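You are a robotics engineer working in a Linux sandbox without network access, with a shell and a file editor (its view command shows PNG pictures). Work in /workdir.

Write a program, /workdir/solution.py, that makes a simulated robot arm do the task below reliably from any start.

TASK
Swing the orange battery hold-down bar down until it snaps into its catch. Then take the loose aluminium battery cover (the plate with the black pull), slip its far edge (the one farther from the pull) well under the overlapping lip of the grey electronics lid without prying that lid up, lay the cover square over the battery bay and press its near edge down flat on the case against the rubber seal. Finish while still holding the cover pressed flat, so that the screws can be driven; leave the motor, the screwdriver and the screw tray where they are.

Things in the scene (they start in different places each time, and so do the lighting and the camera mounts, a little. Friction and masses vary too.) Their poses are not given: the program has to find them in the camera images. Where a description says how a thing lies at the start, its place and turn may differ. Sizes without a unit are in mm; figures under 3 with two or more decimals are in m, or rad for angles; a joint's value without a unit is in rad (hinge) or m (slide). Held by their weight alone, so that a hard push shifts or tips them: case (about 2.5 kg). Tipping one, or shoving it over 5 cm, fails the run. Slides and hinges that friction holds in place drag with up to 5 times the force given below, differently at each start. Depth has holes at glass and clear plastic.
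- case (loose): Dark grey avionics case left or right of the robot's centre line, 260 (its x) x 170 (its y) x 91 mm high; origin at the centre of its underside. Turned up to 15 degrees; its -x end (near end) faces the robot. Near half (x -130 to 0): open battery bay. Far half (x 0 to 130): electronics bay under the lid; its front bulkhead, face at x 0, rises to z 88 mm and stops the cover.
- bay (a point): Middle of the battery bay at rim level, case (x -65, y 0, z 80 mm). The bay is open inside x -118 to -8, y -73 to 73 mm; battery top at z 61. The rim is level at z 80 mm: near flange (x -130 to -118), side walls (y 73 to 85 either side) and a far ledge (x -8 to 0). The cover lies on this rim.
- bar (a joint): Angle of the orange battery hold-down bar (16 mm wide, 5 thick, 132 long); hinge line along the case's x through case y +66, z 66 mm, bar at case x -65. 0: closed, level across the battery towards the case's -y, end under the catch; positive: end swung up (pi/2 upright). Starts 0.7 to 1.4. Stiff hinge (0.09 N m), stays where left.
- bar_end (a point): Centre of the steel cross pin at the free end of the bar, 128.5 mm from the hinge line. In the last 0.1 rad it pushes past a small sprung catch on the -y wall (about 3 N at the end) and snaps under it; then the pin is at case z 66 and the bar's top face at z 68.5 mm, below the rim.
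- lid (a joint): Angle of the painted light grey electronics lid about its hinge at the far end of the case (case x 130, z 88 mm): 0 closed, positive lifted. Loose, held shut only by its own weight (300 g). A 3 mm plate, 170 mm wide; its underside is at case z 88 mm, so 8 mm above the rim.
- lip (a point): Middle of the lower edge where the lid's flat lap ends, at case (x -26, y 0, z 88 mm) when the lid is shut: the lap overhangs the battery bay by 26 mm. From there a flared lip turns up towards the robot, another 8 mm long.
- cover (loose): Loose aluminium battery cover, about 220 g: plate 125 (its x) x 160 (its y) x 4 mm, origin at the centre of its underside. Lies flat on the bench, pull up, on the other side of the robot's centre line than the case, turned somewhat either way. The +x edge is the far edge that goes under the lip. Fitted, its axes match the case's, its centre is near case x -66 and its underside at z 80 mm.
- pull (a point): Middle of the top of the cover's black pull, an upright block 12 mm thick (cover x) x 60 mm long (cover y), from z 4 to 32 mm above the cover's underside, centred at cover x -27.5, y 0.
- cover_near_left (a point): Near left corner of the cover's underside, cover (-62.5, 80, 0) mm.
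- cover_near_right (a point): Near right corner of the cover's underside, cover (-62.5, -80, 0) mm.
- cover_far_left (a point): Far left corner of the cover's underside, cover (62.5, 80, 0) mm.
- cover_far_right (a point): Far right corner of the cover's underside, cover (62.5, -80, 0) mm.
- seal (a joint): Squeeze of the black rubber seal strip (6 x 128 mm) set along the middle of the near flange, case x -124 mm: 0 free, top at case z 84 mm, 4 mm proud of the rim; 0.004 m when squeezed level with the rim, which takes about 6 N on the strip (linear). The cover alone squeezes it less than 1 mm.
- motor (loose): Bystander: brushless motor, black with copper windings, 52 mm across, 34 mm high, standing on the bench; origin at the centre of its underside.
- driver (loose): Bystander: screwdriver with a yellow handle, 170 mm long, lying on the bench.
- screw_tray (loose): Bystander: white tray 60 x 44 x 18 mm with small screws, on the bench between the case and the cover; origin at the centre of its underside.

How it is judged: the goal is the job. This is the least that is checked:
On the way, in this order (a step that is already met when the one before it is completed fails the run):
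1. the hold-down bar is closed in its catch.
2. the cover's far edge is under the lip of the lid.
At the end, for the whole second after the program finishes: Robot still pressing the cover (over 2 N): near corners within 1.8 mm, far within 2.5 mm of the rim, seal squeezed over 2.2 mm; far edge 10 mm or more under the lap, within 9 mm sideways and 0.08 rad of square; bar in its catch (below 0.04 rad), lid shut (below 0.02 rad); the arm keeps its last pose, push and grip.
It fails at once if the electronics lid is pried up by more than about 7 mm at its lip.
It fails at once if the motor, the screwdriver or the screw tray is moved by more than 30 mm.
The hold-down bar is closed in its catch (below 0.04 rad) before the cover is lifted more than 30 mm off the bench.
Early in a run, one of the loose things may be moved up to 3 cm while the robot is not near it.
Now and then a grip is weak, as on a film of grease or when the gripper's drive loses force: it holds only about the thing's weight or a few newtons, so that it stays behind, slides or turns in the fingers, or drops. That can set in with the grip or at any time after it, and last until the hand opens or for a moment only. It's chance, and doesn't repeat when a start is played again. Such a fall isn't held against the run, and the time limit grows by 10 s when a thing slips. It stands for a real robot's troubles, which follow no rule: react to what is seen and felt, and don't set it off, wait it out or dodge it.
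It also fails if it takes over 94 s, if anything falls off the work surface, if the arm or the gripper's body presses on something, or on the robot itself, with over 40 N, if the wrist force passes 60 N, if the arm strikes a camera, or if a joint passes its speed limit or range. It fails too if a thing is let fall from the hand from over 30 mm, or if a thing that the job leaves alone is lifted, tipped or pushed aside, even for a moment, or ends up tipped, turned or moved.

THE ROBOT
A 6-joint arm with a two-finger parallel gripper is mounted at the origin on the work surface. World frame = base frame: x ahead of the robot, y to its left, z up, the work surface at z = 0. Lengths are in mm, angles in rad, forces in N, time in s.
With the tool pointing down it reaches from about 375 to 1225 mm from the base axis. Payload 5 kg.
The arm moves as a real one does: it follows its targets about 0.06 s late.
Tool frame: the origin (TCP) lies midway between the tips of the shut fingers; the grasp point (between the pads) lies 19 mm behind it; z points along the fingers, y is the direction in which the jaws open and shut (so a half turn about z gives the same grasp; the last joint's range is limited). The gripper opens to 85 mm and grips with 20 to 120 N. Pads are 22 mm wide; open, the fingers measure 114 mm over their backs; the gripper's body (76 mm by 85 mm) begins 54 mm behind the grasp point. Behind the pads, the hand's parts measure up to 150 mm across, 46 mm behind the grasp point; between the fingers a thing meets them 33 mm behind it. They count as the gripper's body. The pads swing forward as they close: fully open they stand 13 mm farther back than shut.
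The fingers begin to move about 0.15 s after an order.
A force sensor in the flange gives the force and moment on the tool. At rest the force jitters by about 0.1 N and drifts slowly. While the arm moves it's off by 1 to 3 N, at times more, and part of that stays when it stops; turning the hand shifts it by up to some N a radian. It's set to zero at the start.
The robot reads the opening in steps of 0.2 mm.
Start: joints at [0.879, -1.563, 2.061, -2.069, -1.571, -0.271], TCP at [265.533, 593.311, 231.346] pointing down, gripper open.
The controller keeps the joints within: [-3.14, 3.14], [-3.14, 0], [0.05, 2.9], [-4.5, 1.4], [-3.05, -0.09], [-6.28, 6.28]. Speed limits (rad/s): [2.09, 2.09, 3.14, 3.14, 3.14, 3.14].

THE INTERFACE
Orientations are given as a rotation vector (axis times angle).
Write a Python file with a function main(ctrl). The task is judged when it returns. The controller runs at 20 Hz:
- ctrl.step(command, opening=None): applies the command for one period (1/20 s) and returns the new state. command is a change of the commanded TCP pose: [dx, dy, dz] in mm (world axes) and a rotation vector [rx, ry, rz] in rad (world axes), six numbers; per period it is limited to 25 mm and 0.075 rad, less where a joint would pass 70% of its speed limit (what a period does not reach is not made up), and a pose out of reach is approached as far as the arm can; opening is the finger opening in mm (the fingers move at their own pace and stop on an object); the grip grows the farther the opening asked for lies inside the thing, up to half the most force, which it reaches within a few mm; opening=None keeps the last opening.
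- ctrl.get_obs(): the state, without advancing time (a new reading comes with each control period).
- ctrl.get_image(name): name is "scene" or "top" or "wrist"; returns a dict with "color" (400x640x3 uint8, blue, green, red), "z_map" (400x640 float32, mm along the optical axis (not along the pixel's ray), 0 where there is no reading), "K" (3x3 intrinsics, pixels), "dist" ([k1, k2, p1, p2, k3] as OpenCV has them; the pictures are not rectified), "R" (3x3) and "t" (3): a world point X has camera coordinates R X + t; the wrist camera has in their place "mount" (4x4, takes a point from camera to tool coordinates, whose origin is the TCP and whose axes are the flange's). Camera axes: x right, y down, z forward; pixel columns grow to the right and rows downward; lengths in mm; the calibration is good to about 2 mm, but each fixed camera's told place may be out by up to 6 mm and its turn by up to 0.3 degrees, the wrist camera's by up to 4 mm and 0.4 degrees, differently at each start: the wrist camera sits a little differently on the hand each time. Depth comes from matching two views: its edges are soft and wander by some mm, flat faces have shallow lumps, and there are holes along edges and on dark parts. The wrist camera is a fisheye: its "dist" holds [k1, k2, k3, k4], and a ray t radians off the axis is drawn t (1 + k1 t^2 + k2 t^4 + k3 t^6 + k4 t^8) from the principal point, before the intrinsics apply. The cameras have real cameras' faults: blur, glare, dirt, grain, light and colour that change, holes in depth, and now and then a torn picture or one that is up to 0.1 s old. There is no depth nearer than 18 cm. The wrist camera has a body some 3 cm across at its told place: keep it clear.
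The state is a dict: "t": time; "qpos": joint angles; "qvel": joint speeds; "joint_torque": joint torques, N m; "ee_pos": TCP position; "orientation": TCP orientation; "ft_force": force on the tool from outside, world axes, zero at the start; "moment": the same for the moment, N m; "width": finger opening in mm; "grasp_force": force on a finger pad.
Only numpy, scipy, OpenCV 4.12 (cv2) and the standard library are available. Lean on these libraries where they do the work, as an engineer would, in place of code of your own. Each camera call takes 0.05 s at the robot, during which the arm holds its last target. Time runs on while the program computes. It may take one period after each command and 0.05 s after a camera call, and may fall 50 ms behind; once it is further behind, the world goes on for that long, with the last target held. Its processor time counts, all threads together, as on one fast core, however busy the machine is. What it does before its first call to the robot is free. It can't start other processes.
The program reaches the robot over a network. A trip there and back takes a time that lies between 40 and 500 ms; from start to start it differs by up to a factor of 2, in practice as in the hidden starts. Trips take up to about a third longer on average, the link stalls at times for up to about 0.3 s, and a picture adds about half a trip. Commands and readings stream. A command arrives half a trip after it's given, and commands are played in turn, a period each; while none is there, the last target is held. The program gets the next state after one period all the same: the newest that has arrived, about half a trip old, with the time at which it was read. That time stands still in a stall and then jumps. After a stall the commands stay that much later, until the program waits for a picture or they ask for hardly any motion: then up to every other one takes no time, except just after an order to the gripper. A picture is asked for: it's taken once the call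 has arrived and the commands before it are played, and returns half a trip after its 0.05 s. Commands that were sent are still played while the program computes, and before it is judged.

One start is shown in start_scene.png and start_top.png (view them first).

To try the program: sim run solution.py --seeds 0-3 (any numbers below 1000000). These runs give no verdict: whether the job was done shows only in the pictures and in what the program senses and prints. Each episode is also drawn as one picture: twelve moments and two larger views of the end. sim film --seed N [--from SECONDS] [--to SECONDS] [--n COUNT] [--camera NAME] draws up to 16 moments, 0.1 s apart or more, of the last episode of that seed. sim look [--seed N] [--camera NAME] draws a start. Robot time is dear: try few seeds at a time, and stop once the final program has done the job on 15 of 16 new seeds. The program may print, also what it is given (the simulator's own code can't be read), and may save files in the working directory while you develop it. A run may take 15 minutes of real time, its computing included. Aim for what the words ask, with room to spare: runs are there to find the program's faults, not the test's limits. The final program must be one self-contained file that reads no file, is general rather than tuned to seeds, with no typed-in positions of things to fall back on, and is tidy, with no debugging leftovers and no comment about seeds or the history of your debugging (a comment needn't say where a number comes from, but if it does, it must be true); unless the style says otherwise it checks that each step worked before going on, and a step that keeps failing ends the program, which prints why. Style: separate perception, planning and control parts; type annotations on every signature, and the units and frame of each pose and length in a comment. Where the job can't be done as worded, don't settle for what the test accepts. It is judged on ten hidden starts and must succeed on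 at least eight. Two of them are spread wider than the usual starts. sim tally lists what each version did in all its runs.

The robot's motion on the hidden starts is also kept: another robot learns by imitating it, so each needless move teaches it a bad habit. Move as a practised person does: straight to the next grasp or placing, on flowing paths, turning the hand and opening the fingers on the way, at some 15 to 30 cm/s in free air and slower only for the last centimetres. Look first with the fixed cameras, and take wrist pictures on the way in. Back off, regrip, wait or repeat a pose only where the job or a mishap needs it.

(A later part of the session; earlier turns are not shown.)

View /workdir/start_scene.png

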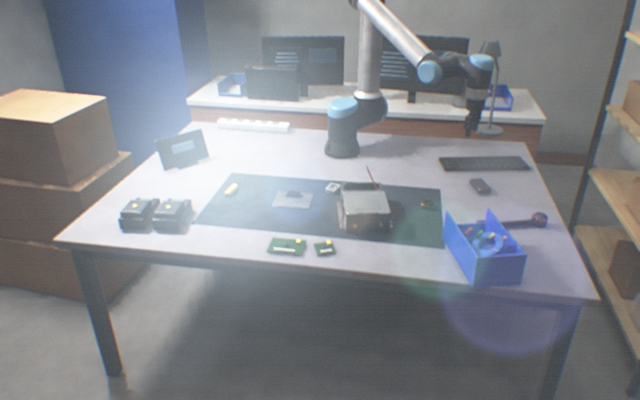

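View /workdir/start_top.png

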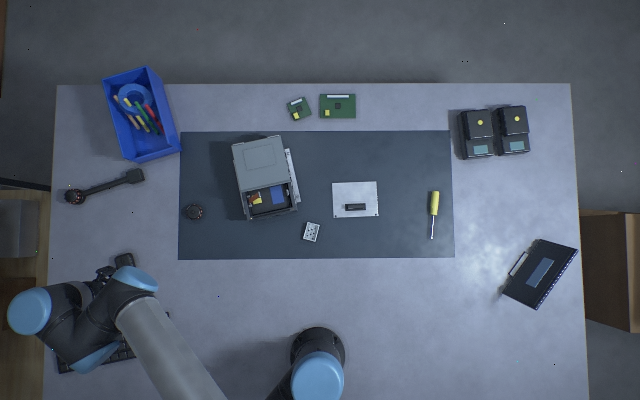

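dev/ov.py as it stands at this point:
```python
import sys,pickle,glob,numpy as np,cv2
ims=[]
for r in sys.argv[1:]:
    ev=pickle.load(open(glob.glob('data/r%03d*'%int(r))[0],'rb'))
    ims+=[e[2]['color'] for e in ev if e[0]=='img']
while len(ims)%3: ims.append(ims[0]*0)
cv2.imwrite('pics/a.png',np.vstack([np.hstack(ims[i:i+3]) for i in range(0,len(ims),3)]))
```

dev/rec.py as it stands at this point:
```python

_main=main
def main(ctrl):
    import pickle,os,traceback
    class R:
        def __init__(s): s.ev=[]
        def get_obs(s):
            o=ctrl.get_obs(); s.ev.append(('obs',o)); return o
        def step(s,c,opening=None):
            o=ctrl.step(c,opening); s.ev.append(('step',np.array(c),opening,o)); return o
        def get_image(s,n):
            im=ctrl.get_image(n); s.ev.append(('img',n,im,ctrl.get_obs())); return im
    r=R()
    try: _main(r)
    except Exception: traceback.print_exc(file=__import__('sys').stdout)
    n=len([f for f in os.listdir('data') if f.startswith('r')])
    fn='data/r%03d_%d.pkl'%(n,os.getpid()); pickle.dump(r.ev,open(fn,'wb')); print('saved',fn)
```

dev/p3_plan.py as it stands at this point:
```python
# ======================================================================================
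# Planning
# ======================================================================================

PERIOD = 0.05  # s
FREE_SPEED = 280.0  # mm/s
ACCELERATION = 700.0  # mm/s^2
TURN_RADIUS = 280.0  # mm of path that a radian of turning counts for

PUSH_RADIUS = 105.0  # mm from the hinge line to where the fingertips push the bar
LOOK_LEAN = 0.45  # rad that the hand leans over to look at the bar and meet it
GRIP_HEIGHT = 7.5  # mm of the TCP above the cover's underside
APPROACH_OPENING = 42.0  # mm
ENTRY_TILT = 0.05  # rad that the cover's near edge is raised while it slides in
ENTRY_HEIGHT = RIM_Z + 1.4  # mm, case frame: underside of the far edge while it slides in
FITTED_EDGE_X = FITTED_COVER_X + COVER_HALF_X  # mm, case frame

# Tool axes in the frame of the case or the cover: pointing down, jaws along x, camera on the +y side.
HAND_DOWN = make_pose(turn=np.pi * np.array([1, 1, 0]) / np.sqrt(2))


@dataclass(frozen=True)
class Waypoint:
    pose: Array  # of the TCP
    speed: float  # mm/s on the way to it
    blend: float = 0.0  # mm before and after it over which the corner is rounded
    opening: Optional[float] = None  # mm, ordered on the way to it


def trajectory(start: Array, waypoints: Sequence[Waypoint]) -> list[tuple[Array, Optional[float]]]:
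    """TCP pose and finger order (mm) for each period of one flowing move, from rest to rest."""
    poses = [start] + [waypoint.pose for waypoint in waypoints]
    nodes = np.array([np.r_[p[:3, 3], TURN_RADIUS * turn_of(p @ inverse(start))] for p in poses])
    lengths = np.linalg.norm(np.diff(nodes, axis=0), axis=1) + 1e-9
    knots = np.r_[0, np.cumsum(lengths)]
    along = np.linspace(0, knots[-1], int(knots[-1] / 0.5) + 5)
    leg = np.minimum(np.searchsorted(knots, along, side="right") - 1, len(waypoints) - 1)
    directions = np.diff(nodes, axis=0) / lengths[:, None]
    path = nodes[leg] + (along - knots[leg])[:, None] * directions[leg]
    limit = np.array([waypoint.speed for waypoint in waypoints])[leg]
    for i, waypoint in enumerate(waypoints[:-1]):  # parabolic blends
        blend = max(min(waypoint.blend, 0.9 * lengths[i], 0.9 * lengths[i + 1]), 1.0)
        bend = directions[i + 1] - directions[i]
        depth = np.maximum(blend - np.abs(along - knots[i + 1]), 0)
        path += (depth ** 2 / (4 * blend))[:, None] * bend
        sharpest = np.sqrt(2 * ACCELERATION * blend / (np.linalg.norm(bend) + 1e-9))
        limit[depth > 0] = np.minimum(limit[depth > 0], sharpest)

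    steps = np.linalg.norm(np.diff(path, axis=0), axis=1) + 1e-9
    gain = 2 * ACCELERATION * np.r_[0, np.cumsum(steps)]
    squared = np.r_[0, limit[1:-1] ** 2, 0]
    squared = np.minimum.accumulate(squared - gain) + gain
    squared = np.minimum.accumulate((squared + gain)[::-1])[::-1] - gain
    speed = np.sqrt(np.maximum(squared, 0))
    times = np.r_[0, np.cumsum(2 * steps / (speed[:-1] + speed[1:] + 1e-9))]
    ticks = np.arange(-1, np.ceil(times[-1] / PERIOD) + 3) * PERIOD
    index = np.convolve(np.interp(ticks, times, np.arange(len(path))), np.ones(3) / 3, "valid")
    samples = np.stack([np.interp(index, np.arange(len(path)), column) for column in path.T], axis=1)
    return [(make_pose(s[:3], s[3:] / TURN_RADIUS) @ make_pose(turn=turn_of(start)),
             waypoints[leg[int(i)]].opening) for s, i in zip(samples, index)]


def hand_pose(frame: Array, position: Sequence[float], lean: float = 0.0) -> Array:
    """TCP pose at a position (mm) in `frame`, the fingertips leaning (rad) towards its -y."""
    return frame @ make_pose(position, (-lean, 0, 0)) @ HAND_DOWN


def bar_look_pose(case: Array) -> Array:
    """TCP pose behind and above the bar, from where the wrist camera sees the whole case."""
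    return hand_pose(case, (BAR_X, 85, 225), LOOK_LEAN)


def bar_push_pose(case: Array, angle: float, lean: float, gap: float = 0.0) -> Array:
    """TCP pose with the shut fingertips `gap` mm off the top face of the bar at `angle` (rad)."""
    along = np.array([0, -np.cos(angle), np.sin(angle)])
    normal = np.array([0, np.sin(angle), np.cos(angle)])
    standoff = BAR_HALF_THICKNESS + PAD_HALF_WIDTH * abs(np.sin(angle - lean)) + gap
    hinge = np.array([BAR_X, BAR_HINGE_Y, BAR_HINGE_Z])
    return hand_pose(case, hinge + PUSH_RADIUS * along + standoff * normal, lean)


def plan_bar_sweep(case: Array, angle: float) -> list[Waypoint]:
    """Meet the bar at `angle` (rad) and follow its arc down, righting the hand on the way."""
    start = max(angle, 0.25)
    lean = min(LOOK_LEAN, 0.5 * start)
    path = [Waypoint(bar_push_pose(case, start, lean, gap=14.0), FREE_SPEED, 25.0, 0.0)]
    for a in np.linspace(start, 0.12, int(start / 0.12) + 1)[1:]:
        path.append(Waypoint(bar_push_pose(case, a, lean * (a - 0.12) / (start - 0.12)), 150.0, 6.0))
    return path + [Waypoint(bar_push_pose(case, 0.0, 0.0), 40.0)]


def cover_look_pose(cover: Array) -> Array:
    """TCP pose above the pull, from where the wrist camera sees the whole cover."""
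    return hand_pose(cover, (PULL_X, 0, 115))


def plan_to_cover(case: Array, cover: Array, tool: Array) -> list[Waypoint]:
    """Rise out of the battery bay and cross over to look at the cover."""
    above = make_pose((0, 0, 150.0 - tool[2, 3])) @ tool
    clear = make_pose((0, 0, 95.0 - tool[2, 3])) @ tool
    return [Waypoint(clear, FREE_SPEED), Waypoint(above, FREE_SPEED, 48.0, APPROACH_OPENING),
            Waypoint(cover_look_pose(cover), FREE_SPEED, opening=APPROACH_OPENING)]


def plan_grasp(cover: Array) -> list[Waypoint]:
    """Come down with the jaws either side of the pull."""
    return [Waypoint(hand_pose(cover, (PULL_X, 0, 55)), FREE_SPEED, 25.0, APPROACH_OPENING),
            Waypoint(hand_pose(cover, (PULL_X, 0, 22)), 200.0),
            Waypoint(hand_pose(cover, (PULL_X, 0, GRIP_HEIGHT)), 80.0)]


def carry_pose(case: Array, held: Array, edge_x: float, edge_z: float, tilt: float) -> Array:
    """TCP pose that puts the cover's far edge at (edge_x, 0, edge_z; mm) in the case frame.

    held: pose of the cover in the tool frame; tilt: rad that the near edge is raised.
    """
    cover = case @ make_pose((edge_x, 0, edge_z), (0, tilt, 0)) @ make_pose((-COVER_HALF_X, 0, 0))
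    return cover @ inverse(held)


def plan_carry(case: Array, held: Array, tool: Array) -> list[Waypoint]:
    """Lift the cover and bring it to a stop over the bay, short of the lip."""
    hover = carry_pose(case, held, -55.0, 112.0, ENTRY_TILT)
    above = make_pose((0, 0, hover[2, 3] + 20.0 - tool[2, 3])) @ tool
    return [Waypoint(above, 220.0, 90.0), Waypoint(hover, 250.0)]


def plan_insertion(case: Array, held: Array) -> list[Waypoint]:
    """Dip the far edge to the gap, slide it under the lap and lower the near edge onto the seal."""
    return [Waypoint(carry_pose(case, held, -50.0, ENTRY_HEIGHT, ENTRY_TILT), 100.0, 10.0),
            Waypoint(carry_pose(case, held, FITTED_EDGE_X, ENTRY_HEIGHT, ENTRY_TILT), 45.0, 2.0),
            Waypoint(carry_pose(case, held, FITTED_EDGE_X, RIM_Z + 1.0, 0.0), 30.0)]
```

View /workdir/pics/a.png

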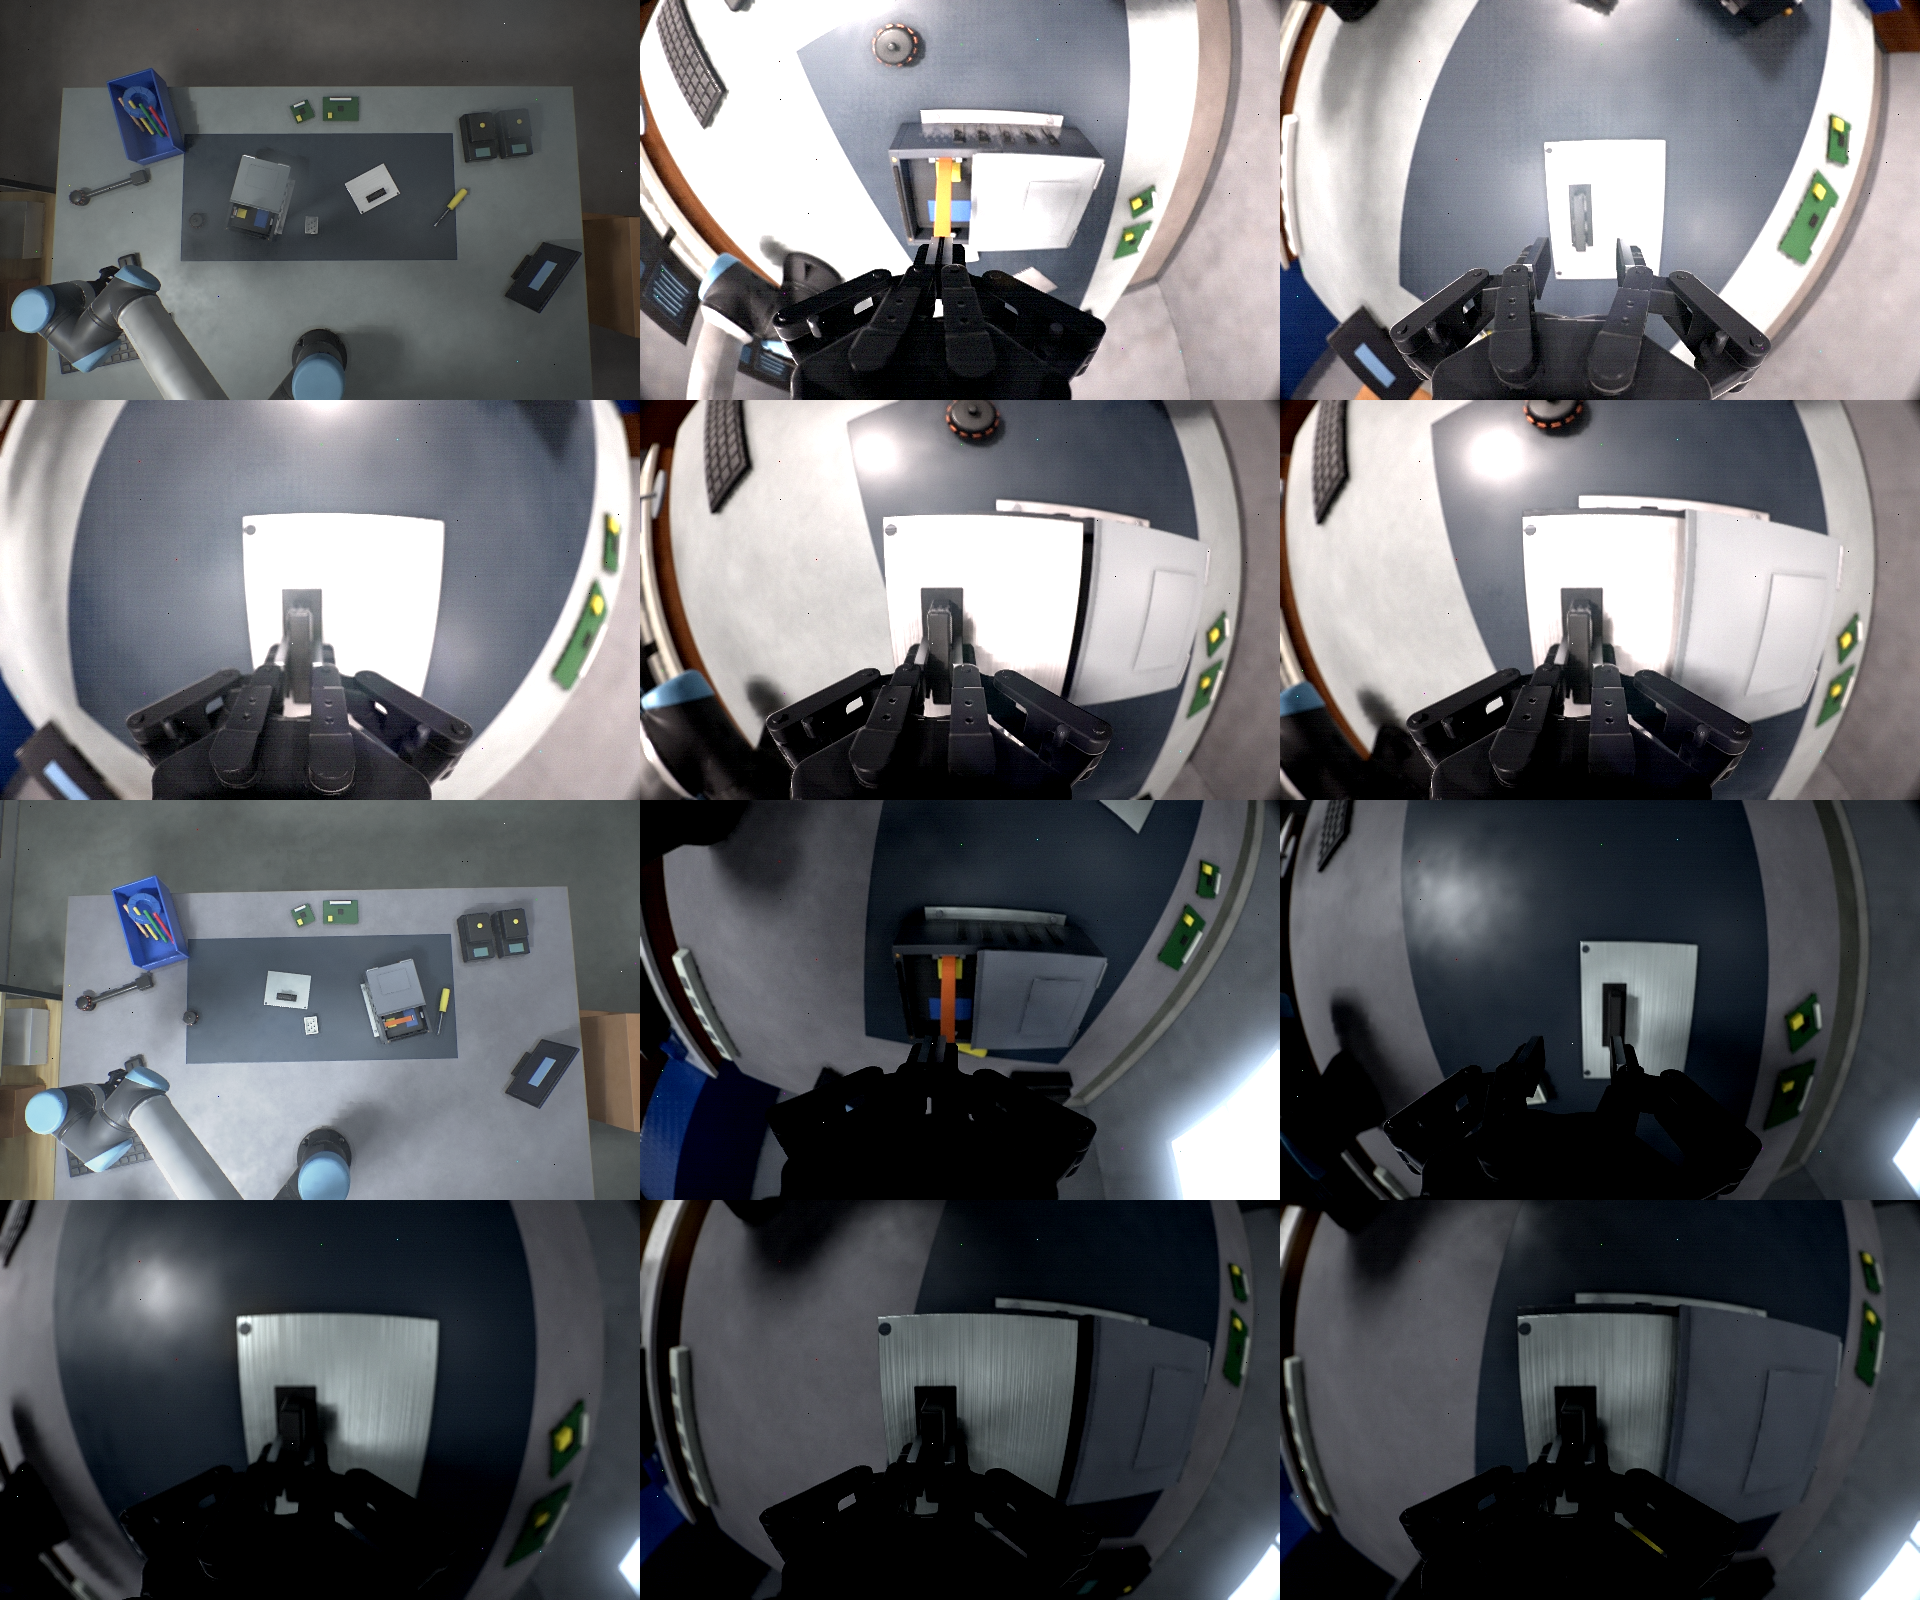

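```bash
cd /workdir; python3 - <<'E'
s=open('dev/p4_exp.py').read()
a=s.index('def main')
s=s[:a]+'''def main(ctrl):
    a=Arm(ctrl); v=a.look('top'); c=survey_case(v); k=survey_cover(v,c.pose); pr('case',c); pr('cover',k)
    a.move([Waypoint(bar_look_pose(c.pose),FREE_SPEED,opening=0.)])
    v=a.look('wrist'); c=locate_case(v,c.pose); pr('case',c); ang=measure_bar(v,c.pose); print('bar',ang); case=levelled(c.pose)
    a.move(plan_bar_sweep(case,ang)); a.step(make_pose((0,0,-.3))@a.target); a.hold(12); print(a.state['ee_pos'][2],a.state['ft_force'])
    a.move(plan_to_cover(case,k.pose,a.target))
    v=a.look('wrist'); k=locate_cover(v,k.pose); pr('cover',k); cover=levelled(k.pose)
    a.move(plan_grasp(cover))
    for o in (13,11.5,11,10,9,8,6,10):
        a.hold(14,float(o)); print(o,a.state['width'],a.state['grasp_force'],a.state['ft_force'].round(1))
    for i in range(50):
        a.step(make_pose((0,0,-.08))@a.target)
        if i%3==0: print(' z %.2f %.2f F %.1f g %.1f'%(a.target[2,3],a.state['ee_pos'][2],a.state['ft_force'][2],a.state['grasp_force']))
        if a.state['ft_force'][2]>36: break
    a.hold(8,20.); a.move([Waypoint(hand_pose(cover,(PULL_X,0,6.5)),30)]); ramp(a,3.5,5)
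    a.move([Waypoint(hand_pose(cover,(PULL_X,0,a.state['ee_pos'][2]+1)),30)]); a.hold(12,9.); a.look('wrist'); print(a.state['ft_force'],a.state['grasp_force'])
    held=inverse(a.target)@cover
    a.move(plan_carry(case,held,a.target)); v=a.look('wrist')
    h=fit_outline(v,PLATE,a.tool@held,(3,5,4,.03,.01,.01)); c=locate_case(v,case); pr('held',h); pr('case',c)
    e=inverse(a.tool@held)@h.pose; print(e[:3,3],turn_of(e))
    held=held@make_pose((0,e[1,3],0)); case=levelled(c.pose)@make_pose((-e[0,3],0,0))
    a.move(plan_insertion(case,held)); a.hold(10); f0=a.state['ft_force']
    for i in range(60):
        a.step(make_pose(case[:3,0]*.1)@a.target); f=(a.state['ft_force']-f0)@case[:3,0]
        if i%3==0: print(' edge x %.2f F %.1f'%((inverse(case)@a.tool@held)[0,3]+62.5,f))
        if f<-6: break
    a.move(plan_insertion(case,held)[2:]); ramp(a,3,8); a.look('wrist')
'''
open('dev/p4_exp2.py','w').write(s)
s=open('dev/p3_plan.py').read().replace('carry_pose(case, held, -55.0, 112.0','carry_pose(case, held, -52.0, 99.0')
open('dev/p3_plan.py','w').write(s)
E
cat dev/p1_head.py dev/p2_perc.py dev/p3_plan.py dev/p4_exp2.py dev/rec.py > dev/run.py;  sim run dev/run.py --seeds 2-3; python3 dev/ov.py 2 3
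```

View /workdir/pics/a.png

```text
seed 2: ran (35.22 s, 0.42 s of it while the program computed)
  peaks (forces smoothed over 0.04 s; joint_speed as a share of its limit): {'wrist_N': 51.17, 'joint_speed': 0.28}
  printed:
    case [570. 192.   0.] [ 0.   0.  -0.2] 0.8
    cover [ 521.7 -249.9    0. ] [ 0.     0.    -0.322] 0.79
    case [560.6 179.2   0.8] [-0.007 -0.008 -0.209] 0.92
    bar 1.0676217007062612
    68.50195573303631 [-1.7762126   1.71869274  8.07912414]
    cover [ 5.278e+02 -2.448e+02 -1.000e-01] [-0.002  0.002 -0.308] 1.0
    13 18.72 0.0 [ 0.5 -0.3 -0. ]
    11.5 11.700000000000001 12.57378101348877 [ 0.3 -0.1  0.9]
    11 11.520000000000001 25.124343037605286 [0.1 0.2 1.6]
    10 10.98 50.11836647987366 [-0.1  0.3  3. ]
    9 10.98 58.75481307506561 [-0.   0.2  3.2]
    8 10.98 58.754644989967346 [-0.2  0.4  3.5]
    6 10.98 58.754732608795166 [-0.2  0.4  3.3]
    10 10.98 58.754643201828 [-0.1  0.4  3.4]
     z 7.42 7.66 F 3.5 g 58.8
     z 7.18 7.67 F 3.4 g 58.8
     z 6.94 7.65 F 3.6 g 58.8
     z 6.70 7.60 F 8.7 g 59.5
     z 6.46 7.58 F 13.1 g 60.2
     z 6.22 7.58 F 13.6 g 60.3
     z 5.98 7.51 F 23.5 g 61.7
     z 5.74 7.46 F 28.6 g 62.5
     z 5.50 7.42 F 33.8 g 63.2
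    f0 [-0.05  0.33  0.13]
    ramp end 3.7799999999999976 4.436962630723226 [-2.88  2.68 16.76]
    [0.51374555 0.20016953 3.67512021] 59.664634466171265
    held [449.1 201.6 101.3] [ 0.004  0.051 -0.209] 1.0
    case [558.9 180.1   0.6] [-0.004 -0.007 -0.216] 0.79
    [ 0.92522708 -1.08847353 -0.5752831 ] [-1.05057086e-03  9.76516432e-05 -6.56173024e-04]
     edge x -3.61 F -0.1
     edge x -3.60 F -0.8
     edge x -3.59 F -0.5
     edge x -3.52 F -1.4
     edge x -3.19 F -1.7
     edge x -2.97 F -2.2
     edge x -2.64 F -2.0
     edge x -2.53 F -2.0
     edge x -2.06 F -2.3
     edge x -1.77 F -2.2
     edge x -1.51 F -2.5
     edge x -1.19 F -2.5
     edge x -0.89 F -2.7
     edge x -0.61 F -2.7
     edge x -0.28 F -2.6
     edge x -0.16 F -4.7
    f0 [ 2.56 -0.34  1.46]
    ramp end 84.51696263072327 85.45218977017812 [-8.46 -1.24 23.85]
    saved data/r002_4735.pkl
seed 3: stopped at 29.10 s: the force at the wrist passed 60 N (29.1 s, 0.37 s of it while the program computed)
  peaks (forces smoothed over 0.04 s; joint_speed as a share of its limit): {'wrist_N': 60.61, 'joint_speed': 0.26}
  printed:
    case [ 554. -144.    0.] [0. 0. 0.] 0.85
    cover [598.3 123.9   0. ] [ 0.     0.    -0.262] 0.84
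    case [ 551.8 -140.9    0.7] [-0.011 -0.005  0.051] 0.9
    bar 1.0330034053420205
    68.37418059067163 [-4.53206975  6.83143829 11.57165252]
    cover [619.4 118.8   0.7] [-0.001  0.002 -0.235] 1.0
    13 23.76 0.0 [-0.5  0.3 -0.5]
    11.5 11.700000000000001 12.601396143436432 [-0.7  0.2 -0.2]
    11 11.520000000000001 25.138148367404938 [-0.9  0.1  0.6]
    10 10.98 50.17024755477905 [-1.1  0.   1.5]
    9 10.98 59.16702210903168 [-1.2  0.1  1.5]
    8 10.98 59.16703641414642 [-1.2  0.2  1.6]
    6 10.98 59.16670382022858 [-1.1  0.2  1.4]
    10 10.98 59.166691303253174 [-1.1  0.2  1.7]
     z 7.42 7.60 F 1.5 g 59.2
     z 7.18 7.60 F 1.5 g 59.2
     z 6.94 7.61 F 1.8 g 59.2
     z 6.70 7.58 F 5.7 g 59.9
     z 6.46 7.45 F 7.3 g 60.3
     z 6.22 7.23 F 7.5 g 60.8
     z 5.98 7.01 F 7.6 g 61.3
     z 5.74 6.77 F 7.7 g 61.8
     z 5.50 6.53 F 7.7 g 62.4
     z 5.26 6.30 F 7.8 g 62.9
     z 5.02 6.08 F 7.8 g 63.4
     z 4.78 5.81 F 8.1 g 64.0
     z 4.54 5.58 F 8.0 g 64.5
     z 4.30 5.37 F 8.1 g 65.0
     z 4.06 5.08 F 7.9 g 65.7
     z 3.82 4.92 F 10.5 g 67.2
     z 3.58 4.85 F 15.2 g 70.7
    f0 [-0.74 -0.07 -0.61]
    ramp end 3.6999999999999966 4.486397236429827 [-4.22  0.21 18.07]
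    [0.0646083  0.55030188 2.33915294] 59.86345052719116
    held [ 437.1 -146.4   96.8] [-0.006  0.048  0.055] 1.0
    case [ 551.1 -139.1    2. ] [-0.004 -0.004  0.046] 0.66
    [ 0.05708172  0.15905596 -5.20688473] [-0.00520387 -0.00180124  0.00428067]
seed 2 drawn, picture: /workdir/pics/film_6_2.png
seed 3 drawn, picture: /workdir/pics/film_6_3.png
2 run
Traceback (most recent call last):
  File "/workdir/dev/ov.py", line 4, in <module>
    ev=pickle.load(open(glob.glob('data/r%03d*'%int(r))[0],'rb'))
                        ~~~~~~~~~~~~~~~~~~~~~~~~~~~~~~~^^^
IndexError: list index out of range
```

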